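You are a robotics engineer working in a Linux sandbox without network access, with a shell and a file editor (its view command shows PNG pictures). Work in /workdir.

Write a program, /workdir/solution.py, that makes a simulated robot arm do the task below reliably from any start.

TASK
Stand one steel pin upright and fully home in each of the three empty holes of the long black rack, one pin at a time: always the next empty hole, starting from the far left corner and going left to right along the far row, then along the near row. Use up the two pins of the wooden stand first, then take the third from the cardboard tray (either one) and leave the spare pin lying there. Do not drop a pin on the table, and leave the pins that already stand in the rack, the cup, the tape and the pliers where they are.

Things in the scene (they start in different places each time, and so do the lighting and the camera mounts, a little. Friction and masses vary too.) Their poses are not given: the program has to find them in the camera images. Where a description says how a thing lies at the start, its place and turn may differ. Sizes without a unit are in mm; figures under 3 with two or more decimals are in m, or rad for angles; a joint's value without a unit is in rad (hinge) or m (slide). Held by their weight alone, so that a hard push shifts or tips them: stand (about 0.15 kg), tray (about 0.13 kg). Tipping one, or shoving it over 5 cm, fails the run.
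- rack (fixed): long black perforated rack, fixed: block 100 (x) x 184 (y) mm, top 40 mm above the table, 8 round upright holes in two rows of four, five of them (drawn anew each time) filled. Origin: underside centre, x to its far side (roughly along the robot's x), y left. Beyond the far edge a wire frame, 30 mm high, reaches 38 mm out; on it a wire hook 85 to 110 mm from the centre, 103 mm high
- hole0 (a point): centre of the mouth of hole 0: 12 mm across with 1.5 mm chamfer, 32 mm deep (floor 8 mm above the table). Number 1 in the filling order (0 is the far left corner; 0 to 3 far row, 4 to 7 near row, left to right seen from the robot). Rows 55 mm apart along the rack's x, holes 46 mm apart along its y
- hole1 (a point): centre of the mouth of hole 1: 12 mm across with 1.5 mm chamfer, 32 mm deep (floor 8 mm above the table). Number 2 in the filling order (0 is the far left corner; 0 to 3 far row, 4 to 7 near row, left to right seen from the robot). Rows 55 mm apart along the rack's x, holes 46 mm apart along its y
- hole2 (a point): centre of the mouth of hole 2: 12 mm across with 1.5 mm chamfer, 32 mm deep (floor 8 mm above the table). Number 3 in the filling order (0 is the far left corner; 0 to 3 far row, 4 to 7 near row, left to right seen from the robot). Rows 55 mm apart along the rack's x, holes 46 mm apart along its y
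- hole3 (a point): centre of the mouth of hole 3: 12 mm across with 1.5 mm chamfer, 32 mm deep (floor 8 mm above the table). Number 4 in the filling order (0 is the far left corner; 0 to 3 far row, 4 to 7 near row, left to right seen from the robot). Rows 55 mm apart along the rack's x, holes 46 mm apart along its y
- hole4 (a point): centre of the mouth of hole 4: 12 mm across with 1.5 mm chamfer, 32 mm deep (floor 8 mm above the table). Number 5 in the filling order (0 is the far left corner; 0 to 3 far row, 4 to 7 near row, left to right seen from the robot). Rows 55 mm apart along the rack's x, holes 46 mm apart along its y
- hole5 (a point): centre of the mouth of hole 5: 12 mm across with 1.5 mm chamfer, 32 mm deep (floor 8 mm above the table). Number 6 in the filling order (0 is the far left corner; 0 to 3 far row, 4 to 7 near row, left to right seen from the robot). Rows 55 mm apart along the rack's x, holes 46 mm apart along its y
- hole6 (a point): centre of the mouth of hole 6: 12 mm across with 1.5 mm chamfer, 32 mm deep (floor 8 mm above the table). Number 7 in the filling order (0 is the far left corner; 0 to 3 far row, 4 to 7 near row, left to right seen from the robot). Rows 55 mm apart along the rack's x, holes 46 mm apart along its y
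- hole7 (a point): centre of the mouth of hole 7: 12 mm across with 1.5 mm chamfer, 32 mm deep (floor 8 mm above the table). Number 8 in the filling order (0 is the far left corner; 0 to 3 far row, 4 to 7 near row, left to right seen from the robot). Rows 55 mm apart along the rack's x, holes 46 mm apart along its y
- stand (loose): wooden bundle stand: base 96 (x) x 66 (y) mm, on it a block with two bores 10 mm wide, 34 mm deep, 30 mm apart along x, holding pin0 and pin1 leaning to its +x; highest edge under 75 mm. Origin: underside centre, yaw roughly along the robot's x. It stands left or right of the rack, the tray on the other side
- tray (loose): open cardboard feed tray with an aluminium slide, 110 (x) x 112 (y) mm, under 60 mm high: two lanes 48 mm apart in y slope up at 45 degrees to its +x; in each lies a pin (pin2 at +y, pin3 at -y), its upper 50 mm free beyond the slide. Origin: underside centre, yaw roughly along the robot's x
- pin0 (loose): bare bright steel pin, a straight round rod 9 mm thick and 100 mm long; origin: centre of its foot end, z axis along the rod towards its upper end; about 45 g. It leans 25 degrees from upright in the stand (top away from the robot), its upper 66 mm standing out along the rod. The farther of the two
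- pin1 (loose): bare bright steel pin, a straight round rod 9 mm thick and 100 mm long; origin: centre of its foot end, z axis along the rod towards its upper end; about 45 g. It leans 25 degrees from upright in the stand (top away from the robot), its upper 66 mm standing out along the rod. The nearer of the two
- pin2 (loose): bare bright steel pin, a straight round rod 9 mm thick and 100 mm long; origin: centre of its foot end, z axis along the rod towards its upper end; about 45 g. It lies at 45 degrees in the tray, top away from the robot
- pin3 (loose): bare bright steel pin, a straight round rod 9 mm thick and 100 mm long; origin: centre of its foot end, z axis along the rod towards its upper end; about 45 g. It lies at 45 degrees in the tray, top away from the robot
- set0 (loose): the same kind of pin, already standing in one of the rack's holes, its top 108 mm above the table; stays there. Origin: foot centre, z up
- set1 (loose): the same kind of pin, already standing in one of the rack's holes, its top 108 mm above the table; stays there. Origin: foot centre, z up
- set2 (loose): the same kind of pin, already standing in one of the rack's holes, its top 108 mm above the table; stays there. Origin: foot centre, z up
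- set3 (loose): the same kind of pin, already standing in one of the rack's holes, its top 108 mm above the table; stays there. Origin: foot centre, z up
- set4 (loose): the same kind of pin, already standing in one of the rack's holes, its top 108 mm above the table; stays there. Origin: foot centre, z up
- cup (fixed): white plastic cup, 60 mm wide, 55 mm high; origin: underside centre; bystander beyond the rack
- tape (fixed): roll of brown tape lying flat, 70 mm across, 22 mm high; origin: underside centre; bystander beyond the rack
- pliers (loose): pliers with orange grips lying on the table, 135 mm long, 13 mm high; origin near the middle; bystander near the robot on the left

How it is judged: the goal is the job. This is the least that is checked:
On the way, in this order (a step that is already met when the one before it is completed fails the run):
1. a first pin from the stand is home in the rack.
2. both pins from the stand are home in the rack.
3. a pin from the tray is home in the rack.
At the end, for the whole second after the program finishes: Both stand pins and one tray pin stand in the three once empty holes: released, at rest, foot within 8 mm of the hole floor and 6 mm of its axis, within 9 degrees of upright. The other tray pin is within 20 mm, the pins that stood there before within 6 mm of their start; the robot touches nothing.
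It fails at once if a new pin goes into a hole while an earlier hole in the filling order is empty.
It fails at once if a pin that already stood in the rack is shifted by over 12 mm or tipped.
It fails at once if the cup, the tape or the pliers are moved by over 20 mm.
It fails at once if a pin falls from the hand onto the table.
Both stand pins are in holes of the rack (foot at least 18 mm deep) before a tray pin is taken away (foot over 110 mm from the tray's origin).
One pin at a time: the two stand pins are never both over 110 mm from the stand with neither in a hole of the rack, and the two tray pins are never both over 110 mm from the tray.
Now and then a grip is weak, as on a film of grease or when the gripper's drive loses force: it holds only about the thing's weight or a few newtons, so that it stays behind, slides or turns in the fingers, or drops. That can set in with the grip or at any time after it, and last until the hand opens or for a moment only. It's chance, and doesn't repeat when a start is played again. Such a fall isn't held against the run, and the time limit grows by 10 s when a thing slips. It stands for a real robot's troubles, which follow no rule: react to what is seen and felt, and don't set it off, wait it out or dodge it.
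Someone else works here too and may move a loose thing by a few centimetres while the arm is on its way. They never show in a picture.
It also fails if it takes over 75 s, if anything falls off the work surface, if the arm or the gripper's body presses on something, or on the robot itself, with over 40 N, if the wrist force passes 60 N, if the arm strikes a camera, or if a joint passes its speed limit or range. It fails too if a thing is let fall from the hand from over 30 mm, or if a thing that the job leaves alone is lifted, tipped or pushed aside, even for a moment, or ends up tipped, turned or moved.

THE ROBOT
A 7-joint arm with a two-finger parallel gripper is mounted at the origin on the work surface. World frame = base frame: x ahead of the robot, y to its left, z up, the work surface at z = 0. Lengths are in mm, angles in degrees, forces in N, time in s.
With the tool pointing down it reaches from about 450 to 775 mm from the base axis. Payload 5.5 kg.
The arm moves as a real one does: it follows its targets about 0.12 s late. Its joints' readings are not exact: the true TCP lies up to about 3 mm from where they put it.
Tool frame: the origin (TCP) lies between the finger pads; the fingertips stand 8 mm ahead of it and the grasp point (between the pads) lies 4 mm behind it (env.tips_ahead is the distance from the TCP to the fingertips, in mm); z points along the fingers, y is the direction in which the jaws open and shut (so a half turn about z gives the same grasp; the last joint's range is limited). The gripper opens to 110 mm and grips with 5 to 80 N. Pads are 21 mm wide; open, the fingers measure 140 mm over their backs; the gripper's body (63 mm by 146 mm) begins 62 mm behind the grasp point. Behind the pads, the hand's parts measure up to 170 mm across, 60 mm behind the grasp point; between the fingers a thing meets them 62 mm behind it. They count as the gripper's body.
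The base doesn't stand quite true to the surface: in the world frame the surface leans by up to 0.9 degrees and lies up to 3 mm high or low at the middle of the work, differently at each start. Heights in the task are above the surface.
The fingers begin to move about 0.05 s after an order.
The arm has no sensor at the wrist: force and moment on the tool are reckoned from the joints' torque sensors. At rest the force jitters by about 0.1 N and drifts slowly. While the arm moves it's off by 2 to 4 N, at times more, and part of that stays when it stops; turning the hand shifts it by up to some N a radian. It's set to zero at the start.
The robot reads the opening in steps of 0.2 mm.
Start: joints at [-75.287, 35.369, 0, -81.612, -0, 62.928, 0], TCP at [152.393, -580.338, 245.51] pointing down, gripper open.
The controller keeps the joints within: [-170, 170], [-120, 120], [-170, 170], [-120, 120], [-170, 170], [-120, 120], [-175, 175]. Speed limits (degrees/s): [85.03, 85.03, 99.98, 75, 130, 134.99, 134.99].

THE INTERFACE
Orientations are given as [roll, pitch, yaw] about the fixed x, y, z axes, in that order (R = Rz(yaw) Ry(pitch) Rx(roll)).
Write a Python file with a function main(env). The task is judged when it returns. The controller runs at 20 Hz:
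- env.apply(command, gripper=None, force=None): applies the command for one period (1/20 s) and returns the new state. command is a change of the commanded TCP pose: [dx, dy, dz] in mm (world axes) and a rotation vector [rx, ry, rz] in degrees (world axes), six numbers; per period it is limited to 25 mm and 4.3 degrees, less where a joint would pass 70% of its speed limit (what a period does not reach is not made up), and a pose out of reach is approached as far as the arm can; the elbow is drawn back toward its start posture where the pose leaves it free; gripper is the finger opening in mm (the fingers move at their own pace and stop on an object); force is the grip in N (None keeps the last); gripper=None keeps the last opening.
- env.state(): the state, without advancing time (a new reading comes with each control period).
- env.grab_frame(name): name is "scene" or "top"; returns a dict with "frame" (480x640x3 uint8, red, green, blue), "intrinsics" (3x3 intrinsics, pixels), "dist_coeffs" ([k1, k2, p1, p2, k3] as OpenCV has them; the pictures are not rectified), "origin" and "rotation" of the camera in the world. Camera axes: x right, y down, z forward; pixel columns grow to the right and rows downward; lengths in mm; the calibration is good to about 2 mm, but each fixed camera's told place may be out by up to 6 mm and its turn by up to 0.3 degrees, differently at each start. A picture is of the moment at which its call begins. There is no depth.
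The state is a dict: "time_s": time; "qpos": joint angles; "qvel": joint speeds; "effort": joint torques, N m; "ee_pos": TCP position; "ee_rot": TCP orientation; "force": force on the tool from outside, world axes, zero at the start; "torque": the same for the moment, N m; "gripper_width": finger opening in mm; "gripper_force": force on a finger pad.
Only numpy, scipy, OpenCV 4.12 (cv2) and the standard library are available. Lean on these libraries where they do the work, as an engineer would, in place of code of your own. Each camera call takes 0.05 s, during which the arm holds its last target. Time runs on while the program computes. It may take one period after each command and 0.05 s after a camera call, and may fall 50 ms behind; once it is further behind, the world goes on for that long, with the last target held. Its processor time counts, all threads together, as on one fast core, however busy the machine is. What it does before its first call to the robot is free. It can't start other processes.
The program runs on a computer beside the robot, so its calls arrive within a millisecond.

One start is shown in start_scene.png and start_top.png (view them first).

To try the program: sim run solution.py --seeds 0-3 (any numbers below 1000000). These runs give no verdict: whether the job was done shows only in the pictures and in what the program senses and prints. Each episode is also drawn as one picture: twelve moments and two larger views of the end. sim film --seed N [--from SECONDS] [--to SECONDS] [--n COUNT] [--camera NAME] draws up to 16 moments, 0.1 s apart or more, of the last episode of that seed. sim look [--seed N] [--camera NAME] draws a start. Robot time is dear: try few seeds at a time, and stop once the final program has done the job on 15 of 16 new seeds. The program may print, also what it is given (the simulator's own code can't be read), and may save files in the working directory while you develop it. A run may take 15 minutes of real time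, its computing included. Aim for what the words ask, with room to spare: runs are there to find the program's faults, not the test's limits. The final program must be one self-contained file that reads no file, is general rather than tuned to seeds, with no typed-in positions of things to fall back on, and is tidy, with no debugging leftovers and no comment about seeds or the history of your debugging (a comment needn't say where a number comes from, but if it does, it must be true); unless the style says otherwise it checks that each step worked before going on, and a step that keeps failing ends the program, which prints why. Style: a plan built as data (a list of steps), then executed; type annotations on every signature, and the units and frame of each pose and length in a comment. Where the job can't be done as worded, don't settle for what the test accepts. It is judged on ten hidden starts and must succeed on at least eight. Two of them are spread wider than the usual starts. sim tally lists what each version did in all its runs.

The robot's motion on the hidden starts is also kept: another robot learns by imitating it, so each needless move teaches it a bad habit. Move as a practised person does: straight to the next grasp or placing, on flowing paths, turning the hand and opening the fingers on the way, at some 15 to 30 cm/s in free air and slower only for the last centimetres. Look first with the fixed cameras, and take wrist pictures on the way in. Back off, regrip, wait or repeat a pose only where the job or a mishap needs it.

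View /workdir/start_scene.png

View /workdir/start_top.png

```bash
cd /workdir; ls -la; sim --help; sim run --help; sim look --help; sim film --help; nproc; python3 -V
```

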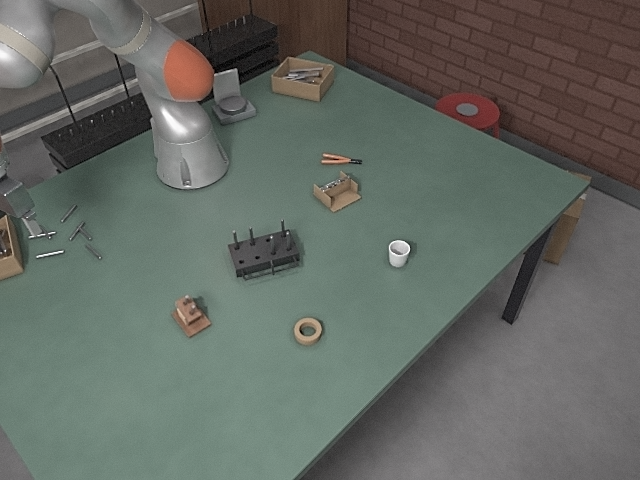

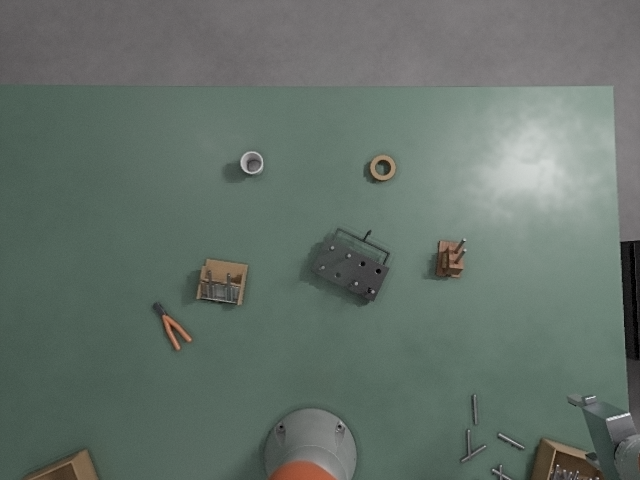

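```text
total 760
drwxr-xr-x  3 agent agent   4096 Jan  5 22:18 .
drwxr-xr-x 23 root  root    4096 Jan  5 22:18 ..
drwxr-xr-x  2 agent agent   4096 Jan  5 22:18 pics
-rw-r--r--  1 agent agent 415168 Jan  1  1970 start_scene.png
-rw-r--r--  1 agent agent 346051 Jan  1  1970 start_top.png
usage: sim [-h] {run,look,film,tally} ...

positional arguments:
  {run,look,film,tally}

options:
  -h, --help            show this help message and exit
usage: sim run [-h] [--seeds SEEDS] [--film] program

positional arguments:
  program

options:
  -h, --help     show this help message and exit
  --seeds SEEDS
  --film
usage: sim look [-h] [--seed SEED] [--camera CAMERA]

options:
  -h, --help       show this help message and exit
  --seed SEED
  --camera CAMERA
usage: sim film [-h] [--seed SEED] [--from START] [--to STOP] [--n N]
                [--camera CAMERA]

options:
  -h, --help       show this help message and exit
  --seed SEED
  --from START
  --to STOP
  --n N
  --camera CAMERA
4
Python 3.13.15
```

```bash
cd /workdir; ls pics; sim tally; mkdir -p data; cat > grab.py <<'E'
import numpy as np, pickle, os, time
def main(env):
    d={'state':env.state()}
    for n in ('scene','top'):
        d[n]=[env.grab_frame(n) for _ in range(4)]
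        print(n,{k:np.round(v,4).tolist() for k,v in d[n][0].items() if k!='frame'})
    print(d['state'], [a for a in dir(env) if not a.startswith('_')])
    pickle.dump(d,open('data/g_%d.pkl'%time.time_ns(),'wb'))
E
time sim run grab.py --seeds 0-3; ls data pics; sim look --seed 5; ls pics
```

```text
no runs yet
seed 0: ran (1.7 s)
  peaks (forces smoothed over 0.04 s; joint_speed as a share of its limit): {'wrist_N': 0.03, 'joint_speed': 0.0}
  printed:
    scene {'intrinsics': [[546.5391, 0.0, 316.3067], [0.0, 546.5391, 237.741], [0.0, 0.0, 1.0]], 'dist_coeffs': [0.0406, 0.0, 0.0, 0.0, 0.0], 'origin': [1349.2255, -727.107, 1191.6001], 'rotation': [-136.7562, -0.4549, 47.748]}
    top {'intrinsics': [[443.2102, 0.0, 319.3711], [0.0, 443.2102, 238.3817], [0.0, 0.0, 1.0]], 'dist_coeffs': [0.0268, 0.0, 0.0, 0.0, 0.0], 'origin': [500.2514, -24.9718, 1196.1795], 'rotation': [-176.0984, 0.3533, -90.4215]}
    {'time_s': 0.0, 'qpos': array([-7.52869454e+01,  3.53685340e+01,  5.76510494e-04, -8.16119694e+01,
           -3.91032128e-06,  6.29272328e+01,  5.58275865e-04]), 'qvel': array([-0.04469309, -0.03089108, -0.03223768, -0.02563086,  0.02245086,
            0.02946233,  0.00307425]), 'effort': array([-1.18801673e-01, -5.99504642e+01, -5.44212267e-01,  2.48033277e+01,
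           -6.47686620e-01, -1.28291064e-02,  2.32898606e-02]), 'ee_pos': array([ 152.39697315, -580.34200052,  245.51268246]), 'ee_rot': array([1.79999669e+02, 9.22638053e-02, 1.04712968e+02]), 'force': array([0., 0., 0.]), 'torque': array([-0.00292537, -0.00189223, -0.00440021]), 'gripper_force': 0.0, 'gripper_width': 110.594} ['Unreachable', 'apply', 'grab_frame', 'state', 'tips_ahead']
seed 1: ran (1.7 s)
  peaks (forces smoothed over 0.04 s; joint_speed as a share of its limit): {'wrist_N': 0.03, 'joint_speed': 0.0}
  printed:
    scene {'intrinsics': [[546.5391, 0.0, 316.3067], [0.0, 546.5391, 237.741], [0.0, 0.0, 1.0]], 'dist_coeffs': [0.0406, 0.0, 0.0, 0.0, 0.0], 'origin': [1366.0073, -737.6006, 1147.3958], 'rotation': [-135.254, 0.1085, 46.9412]}
    top {'intrinsics': [[443.2102, 0.0, 319.3711], [0.0, 443.2102, 238.3817], [0.0, 0.0, 1.0]], 'dist_coeffs': [0.0268, 0.0, 0.0, 0.0, 0.0], 'origin': [497.5339, -3.4126, 1215.5213], 'rotation': [-176.225, 0.068, -91.1555]}
    {'time_s': 0.0, 'qpos': array([-7.52865889e+01,  3.53688534e+01,  6.80817957e-05, -8.16123318e+01,
            1.03235342e-04,  6.29281744e+01, -1.45283153e-04]), 'qvel': array([-0.03560321,  0.01942485,  0.05008841,  0.08121652,  0.01421028,
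            0.09045523,  0.01968777]), 'effort': array([ 7.33985533e-01, -6.01174123e+01, -1.21512012e-01,  2.47403958e+01,
           -5.80536846e-01,  1.62912092e-02,  2.28439682e-02]), 'ee_pos': array([ 152.39421392, -580.33439617,  245.50707398]), 'ee_rot': array([1.79999869e+02, 9.06405133e-02, 1.04713565e+02]), 'force': array([0., 0., 0.]), 'torque': array([ 0.00434218, -0.0099347 ,  0.00293928]), 'gripper_force': 0.0, 'gripper_width': 110.594} ['Unreachable', 'apply', 'grab_frame', 'state', 'tips_ahead']
seed 2: ran (1.7 s)
  peaks (forces smoothed over 0.04 s; joint_speed as a share of its limit): {'wrist_N': 0.03, 'joint_speed': 0.0}
  printed:
    scene {'intrinsics': [[546.5391, 0.0, 316.3067], [0.0, 546.5391, 237.741], [0.0, 0.0, 1.0]], 'dist_coeffs': [0.0406, 0.0, 0.0, 0.0, 0.0], 'origin': [1365.1038, -723.2361, 1174.9766], 'rotation': [-136.8684, 0.3679, 47.5856]}
    top {'intrinsics': [[443.2102, 0.0, 319.3711], [0.0, 443.2102, 238.3817], [0.0, 0.0, 1.0]], 'dist_coeffs': [0.0268, 0.0, 0.0, 0.0, 0.0], 'origin': [490.6467, -0.1492, 1219.2972], 'rotation': [-175.631, -0.8827, -89.1664]}
    {'time_s': 0.0, 'qpos': array([-7.52861225e+01,  3.53688712e+01,  2.94474104e-04, -8.16120061e+01,
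           -2.83282583e-04,  6.29284524e+01,  8.99207030e-05]), 'qvel': array([ 0.02737417,  0.01131295,  0.02343684, -0.0197079 ,  0.0199296 ,
            0.01165434,  0.00146143]), 'effort': array([-3.18986708e-01, -5.99035127e+01, -6.66629299e-01,  2.48226316e+01,
           -6.51424733e-01, -1.57599493e-02, -4.05616300e-03]), 'ee_pos': array([ 152.39977121, -580.33420339,  245.50891405]), 'ee_rot': array([-1.79999918e+02,  9.06703619e-02,  1.04714156e+02]), 'force': array([0., 0., 0.]), 'torque': array([ 0.00109356,  0.00570518, -0.00310726]), 'gripper_force': 0.0, 'gripper_width': 110.594} ['Unreachable', 'apply', 'grab_frame', 'state', 'tips_ahead']
seed 3: ran (1.7 s)
  peaks (forces smoothed over 0.04 s; joint_speed as a share of its limit): {'wrist_N': 0.03, 'joint_speed': 0.0}
  printed:
    scene {'intrinsics': [[546.5391, 0.0, 316.3067], [0.0, 546.5391, 237.741], [0.0, 0.0, 1.0]], 'dist_coeffs': [0.0406, 0.0, 0.0, 0.0, 0.0], 'origin': [1349.7916, -731.5349, 1188.4131], 'rotation': [-137.5695, -0.4979, 47.8743]}
    top {'intrinsics': [[443.2102, 0.0, 319.3711], [0.0, 443.2102, 238.3817], [0.0, 0.0, 1.0]], 'dist_coeffs': [0.0268, 0.0, 0.0, 0.0, 0.0], 'origin': [488.7448, -9.5188, 1217.4373], 'rotation': [-176.6361, 0.7458, -88.6489]}
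    {'time_s': 0.0, 'qpos': array([-7.52864578e+01,  3.53688060e+01, -5.79909877e-05, -8.16120466e+01,
            5.84491811e-04,  6.29279867e+01,  1.98687010e-04]), 'qvel': array([ 0.00148869,  0.01263508, -0.01195573, -0.03953571, -0.00023943,
           -0.02348509, -0.00346598]), 'effort': array([-9.14641939e-01, -6.01969797e+01, -9.63482072e-01,  2.46527618e+01,
           -6.80218146e-01,  3.01908851e-02,  2.82412020e-02]), 'ee_pos': array([ 152.39718278, -580.33699868,  245.50934761]), 'ee_rot': array([1.79999512e+02, 9.11606636e-02, 1.04713030e+02]), 'force': array([0., 0., 0.]), 'torque': array([-0.00288991, -0.00401749, -0.00614344]), 'gripper_force': 0.0, 'gripper_width': 110.594} ['Unreachable', 'apply', 'grab_frame', 'state', 'tips_ahead']
4 run
data:
g_1799187621868409439.pkl
g_1799187621966798165.pkl
g_1799187622100850036.pkl
g_1799187622145635118.pkl

pics:
picture: /workdir/pics/look_1.png
look_1.png

real	0m6.562s
user	0m0.035s
sys	0m0.004s
```

```bash
cd /workdir; cat > v.py <<'E'
import pickle,glob,cv2,numpy as np
fs=sorted(glob.glob('data/g_*.pkl'))
rows=[]
for f in fs[:4]:
    d=pickle.load(open(f,'rb'))
    a=np.array([x['frame'] for x in d['top']]).astype(float)
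    print(a.std(0,ddof=1).mean())
    rows.append(np.hstack([d['top'][0]['frame'],d['scene'][0]['frame']]))
cv2.imwrite('pics/a.png',np.vstack(rows)[...,::-1])
d=pickle.load(open(fs[0],'rb'))
for n,sl in (('top',np.s_[200:340,170:490]),('scene',np.s_[160:350,150:390])):
    a=np.mean([x['frame'] for x in d[n]],0).astype(np.uint8)
    cv2.imwrite(f'pics/z_{n}.png',cv2.resize(a[sl],None,fx=6,fy=6,interpolation=cv2.INTER_CUBIC)[...,::-1])
E
python3 v.py
```

View /workdir/pics/a.png

View /workdir/pics/z_top.png

View /workdir/pics/z_scene.png

View /workdir/pics/look_1.png

```text
1.4149078264700439
1.4416756465548128
1.3831017395981835
1.4118472882821906
```

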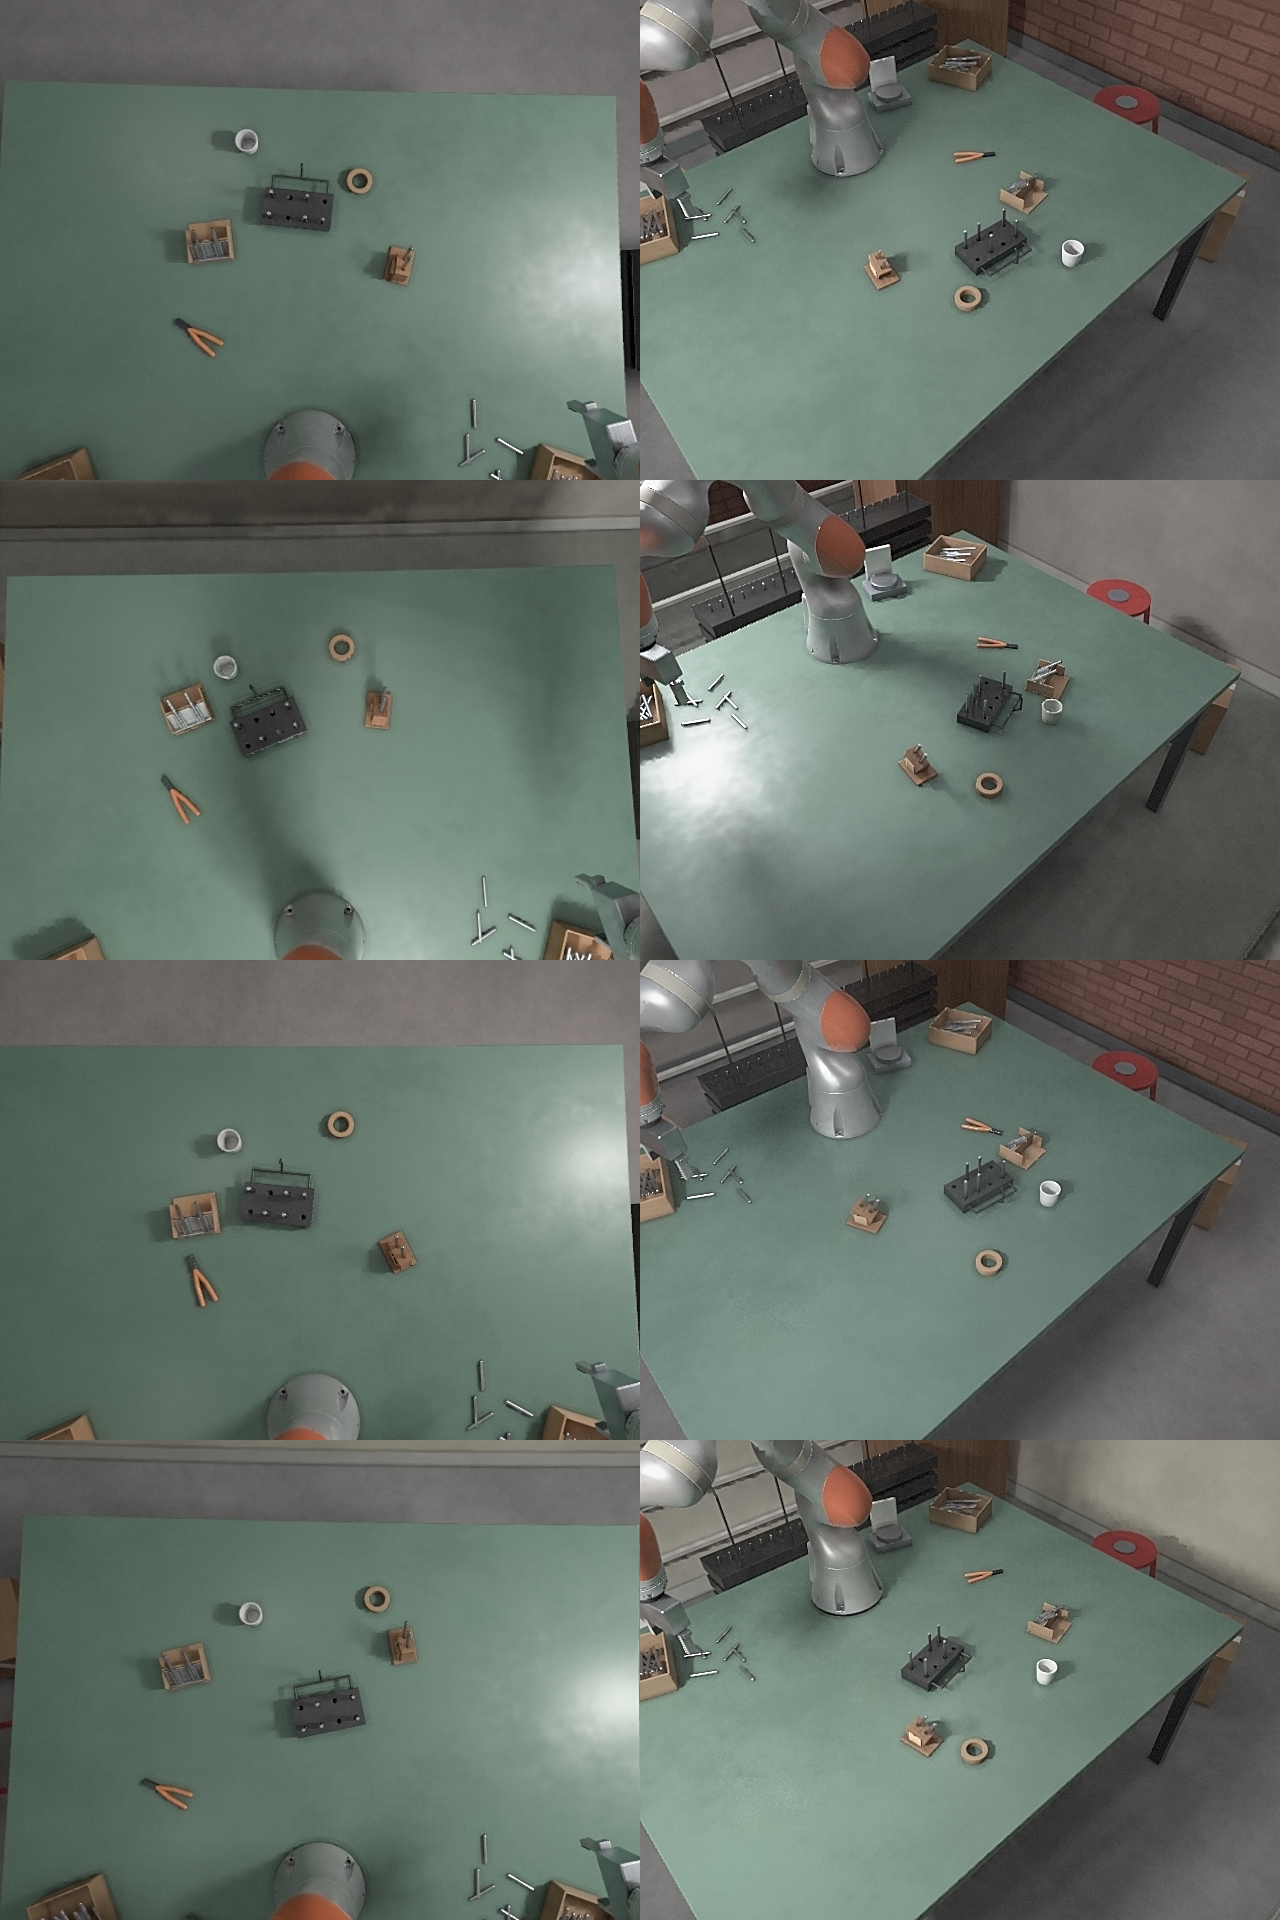

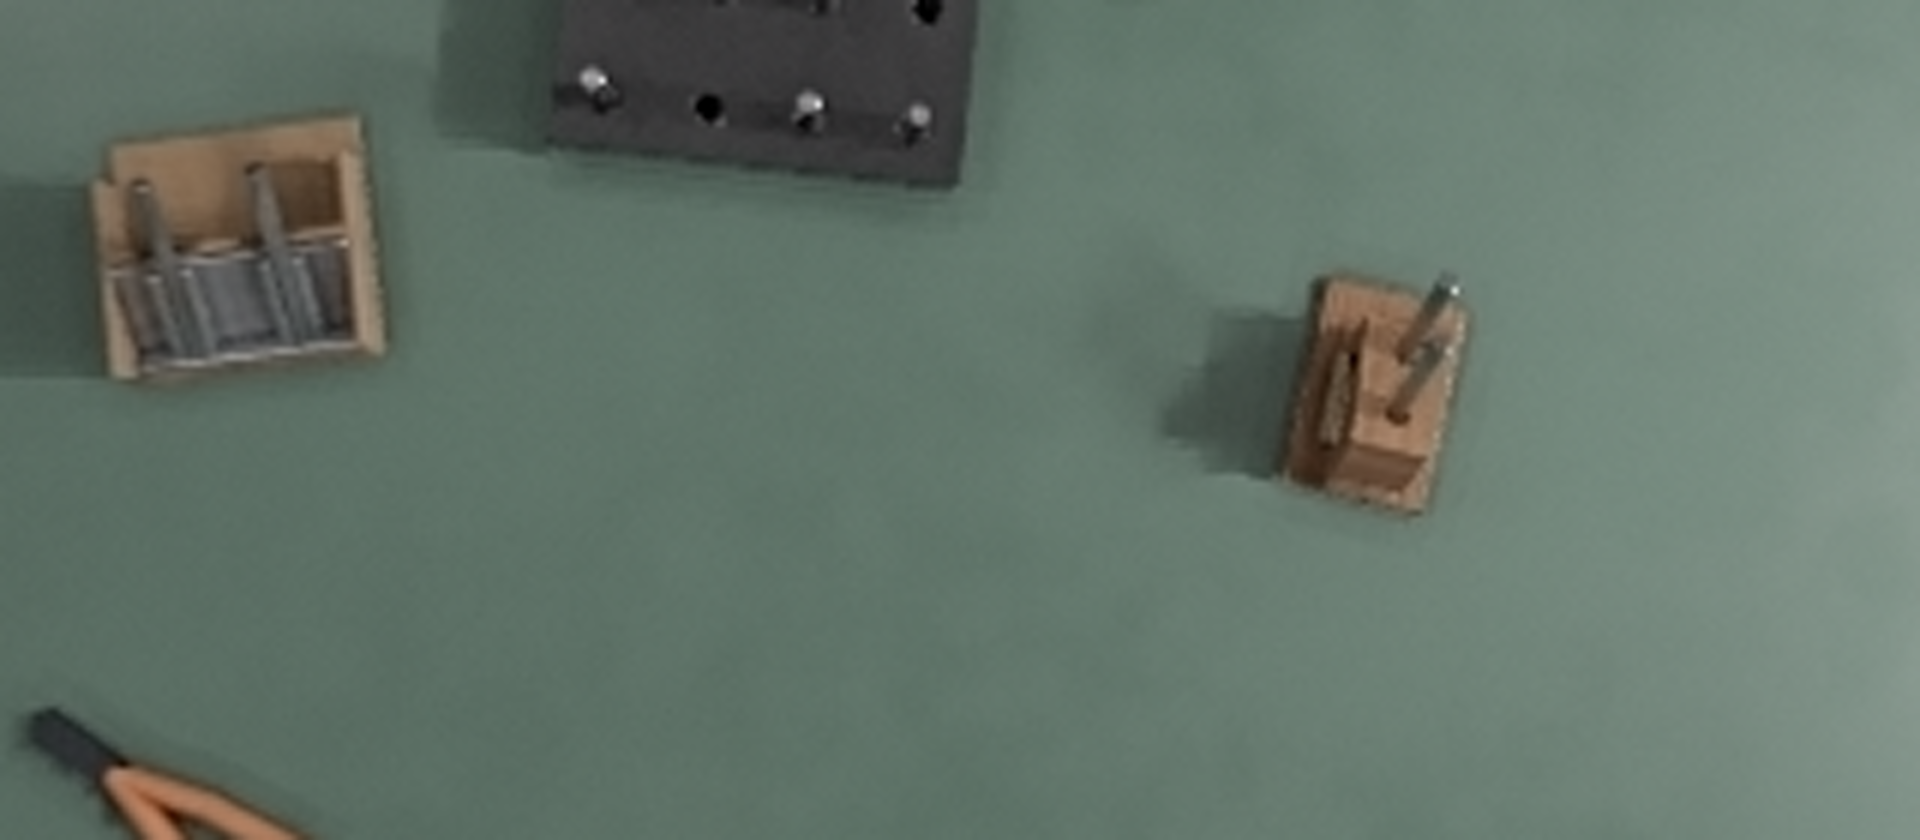

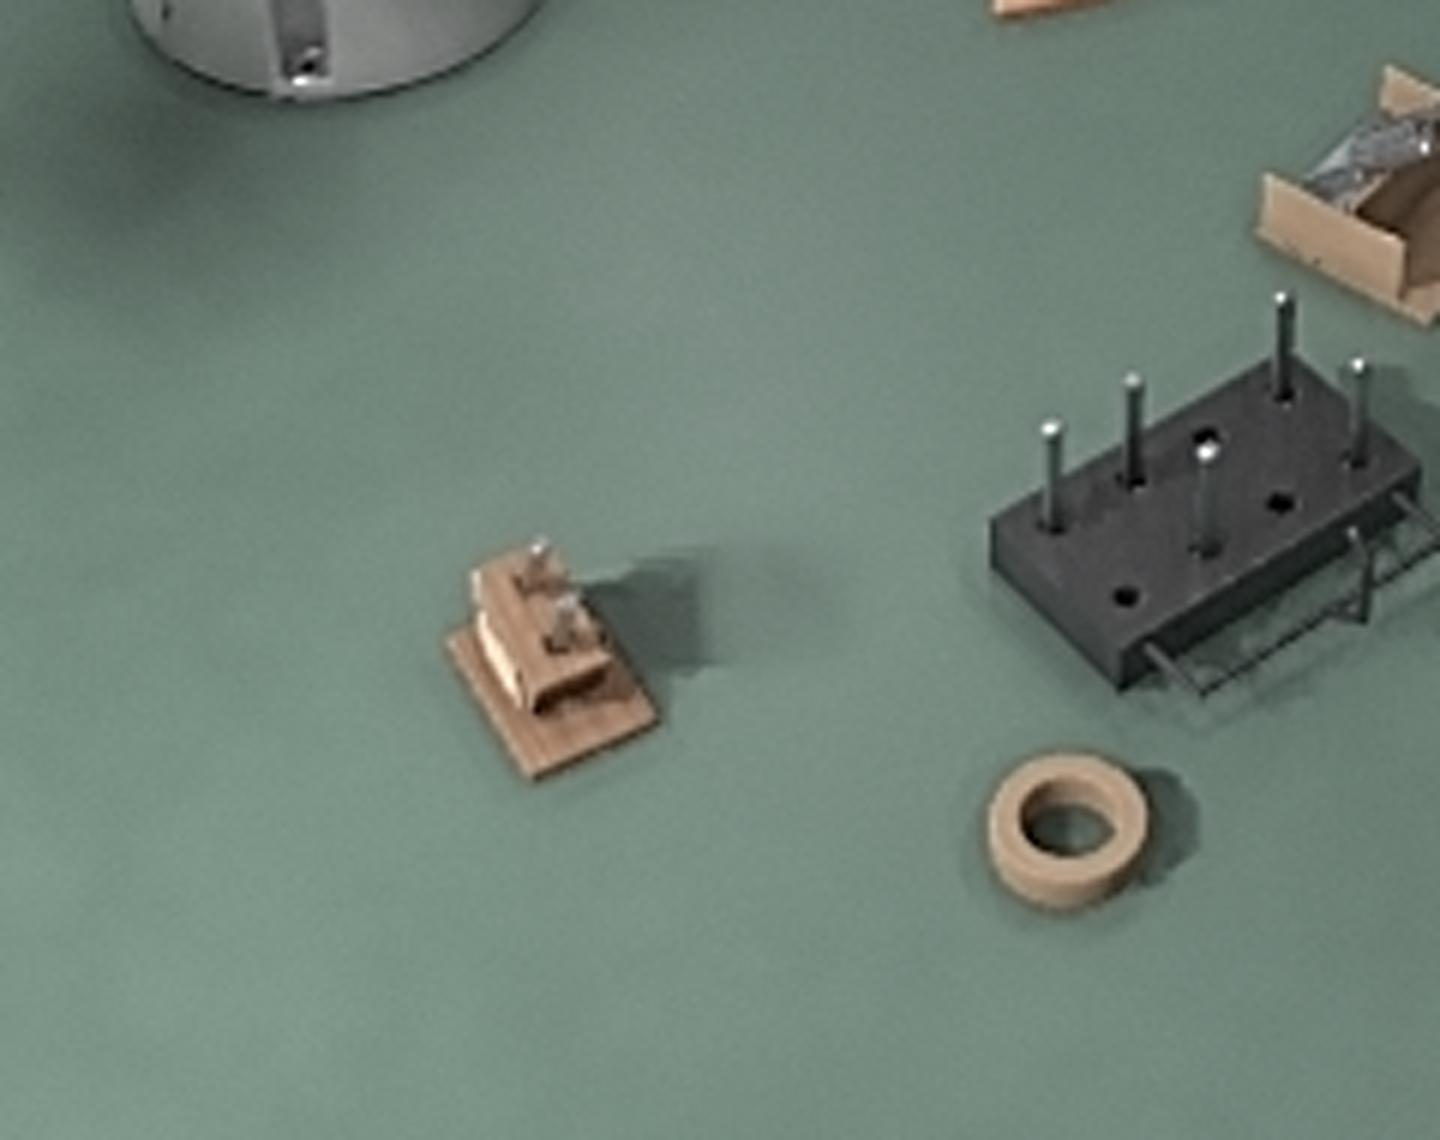

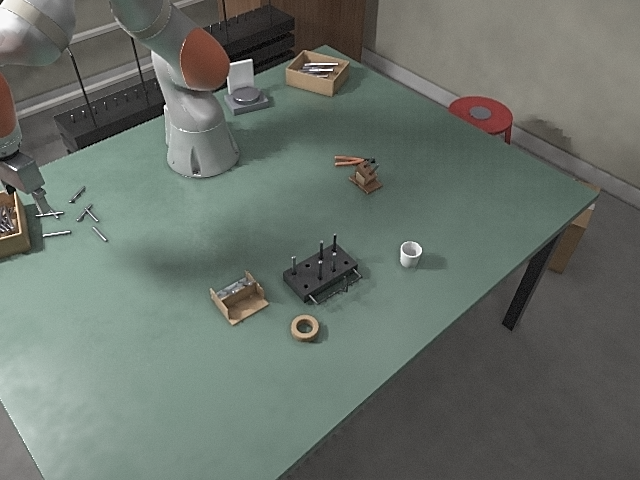

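```bash
cd /workdir; sed -i '/print/d; s/range(4)/range(2)/' grab.py; sim run grab.py --seeds 4-27 | grep -c ran
cat > hand.py <<'E'
import numpy as np, pickle, time
from scipy.spatial.transform import Rotation as Ro
def main(env):
    s=env.state(); P=[s['ee_pos'].copy(),Ro.from_euler('xyz',s['ee_rot'],degrees=True)]
    out=[]
    def go(p,R,g=None):
        d=np.array(p)-P[0]; r=(R*P[1].inv()).as_rotvec(degrees=True)
        n=int(max(np.linalg.norm(d)/10,np.linalg.norm(r)/1.8,8))
        u=np.linspace(0,1,n+1);u=u*u*(3-2*u)
        for k in np.diff(u): env.apply(np.r_[d*k,r*k],gripper=g)
        for _ in range(10): s=env.apply(np.zeros(6))
        print(np.round(s['ee_pos']-p,2),np.round(s['qpos']),s['gripper_width'],np.round(s['force'],1),s['time_s'])
        P[:]=s['ee_pos'].copy(),Ro.from_euler('xyz',s['ee_rot'],degrees=True)
        snap()
    def snap(): out.append(dict(state=env.state(),top=env.grab_frame('top'),scene=env.grab_frame('scene')))
    def T(tilt,yaw=0,spin=0): return Ro.from_euler('ZYZ',[yaw,180-tilt,spin],degrees=True)
    snap()
    go([550,-250,200],T(15),35)
    go([600,0,200],T(25),9)
    go([600,0,200],T(40),9)
    go([600,250,200],T(0),35)
    go([650,0,600],T(70),35)
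    go([620,0,900],T(90),35)
    go([620,0,900],T(90),9)
    go([620,0,900],T(90,0,45),9)
    go([620,0,900],T(90,0,90),9)
    go([620,0,900],T(90,0,150),35)
    go([620,0,900],T(120,0,0),35)
    pickle.dump(out,open('data/h_%d.pkl'%time.time_ns(),'wb'))
E
sim run hand.py --seeds 0
cat > v.py <<'E'
import pickle,glob,cv2,numpy as np
o=pickle.load(open(sorted(glob.glob('data/h_*.pkl'))[-1],'rb'))
cv2.imwrite('pics/a.png',np.vstack([np.hstack([x['top']['frame'],x['scene']['frame']]) for x in o[1:5]])[...,::-1])
c=[cv2.resize(x['top']['frame'][40:400,140:460],None,fx=2,fy=2,interpolation=cv2.INTER_CUBIC) for x in o[6:12]]
cv2.imwrite('pics/b.png',np.vstack([np.hstack(c[:3]),np.hstack(c[3:])])[...,::-1])
E
python3 v.py
```

View /workdir/pics/a.png

View /workdir/pics/b.png

```text
24
seed 0: ran (25.95 s)
  peaks (forces smoothed over 0.04 s; joint_speed as a share of its limit): {'wrist_N': 1.98, 'joint_speed': 0.7}
  printed:
    [-0.    0.01 -0.  ] [-39.  33.  16. -96.  -3.  38. -24.] 35.09 [-8.2 -4.3 -2.9] 3.15
    [ 0. -0.  0.] [  -3.   28.    4. -106.   -5.   21.    4.] 8.954 [-8.6 -4.1 -3.2] 5.0
    [-0.   -0.01 -0.  ] [   1.   27.   -1. -117.   -6.   -4.    6.] 8.954 [-6.1 -4.  -4.9] 6.0
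    [ 0.12 -4.36 -0.05] [ 24.  44.  -3. -74.   2.  62.  21.] 35.09 [-6.9 -3.9 -1.3] 7.85
    [-0.01  0.    0.  ] [   9.    0.   -9. -102.    0.    8.   -0.] 35.09 [-3.6 -2.7 -6.5] 10.8
    [-0.  0.  0.] [  4.  -5.  -4. -77.  -2.  18.   1.] 35.09 [ 0.2 -3.  -6.9] 12.9
    [ 0.01 -0.01 -0.01] [  3.  -5.  -3. -77.  -1.  18.   1.] 8.954 [-0.  -3.2 -6.9] 13.9
    [-0.    0.01  0.  ] [ -3.  -5.   3. -77.   1.  18.  44.] 8.954 [-1.5 -0.9 -2.7] 15.7
    [ 0.   -0.   -0.01] [ -6.  -5.   5. -77.   2.  18.  88.] 8.954 [-1.1 -0.5  3. ] 17.55
    [-0.01  0.    0.02] [ -9.  -5.   8. -77.   3.  18. 147.] 35.09 [-1.3 -5.5  6.2] 19.8
    [-7.42 -1.3   9.07] [-97. -33.  65. -93. -22. -28.  92.] 35.09 [ 2.  -1.3 -4.2] 24.55
seed 0 drawn, picture: /workdir/pics/film_29_0.png
1 run
```

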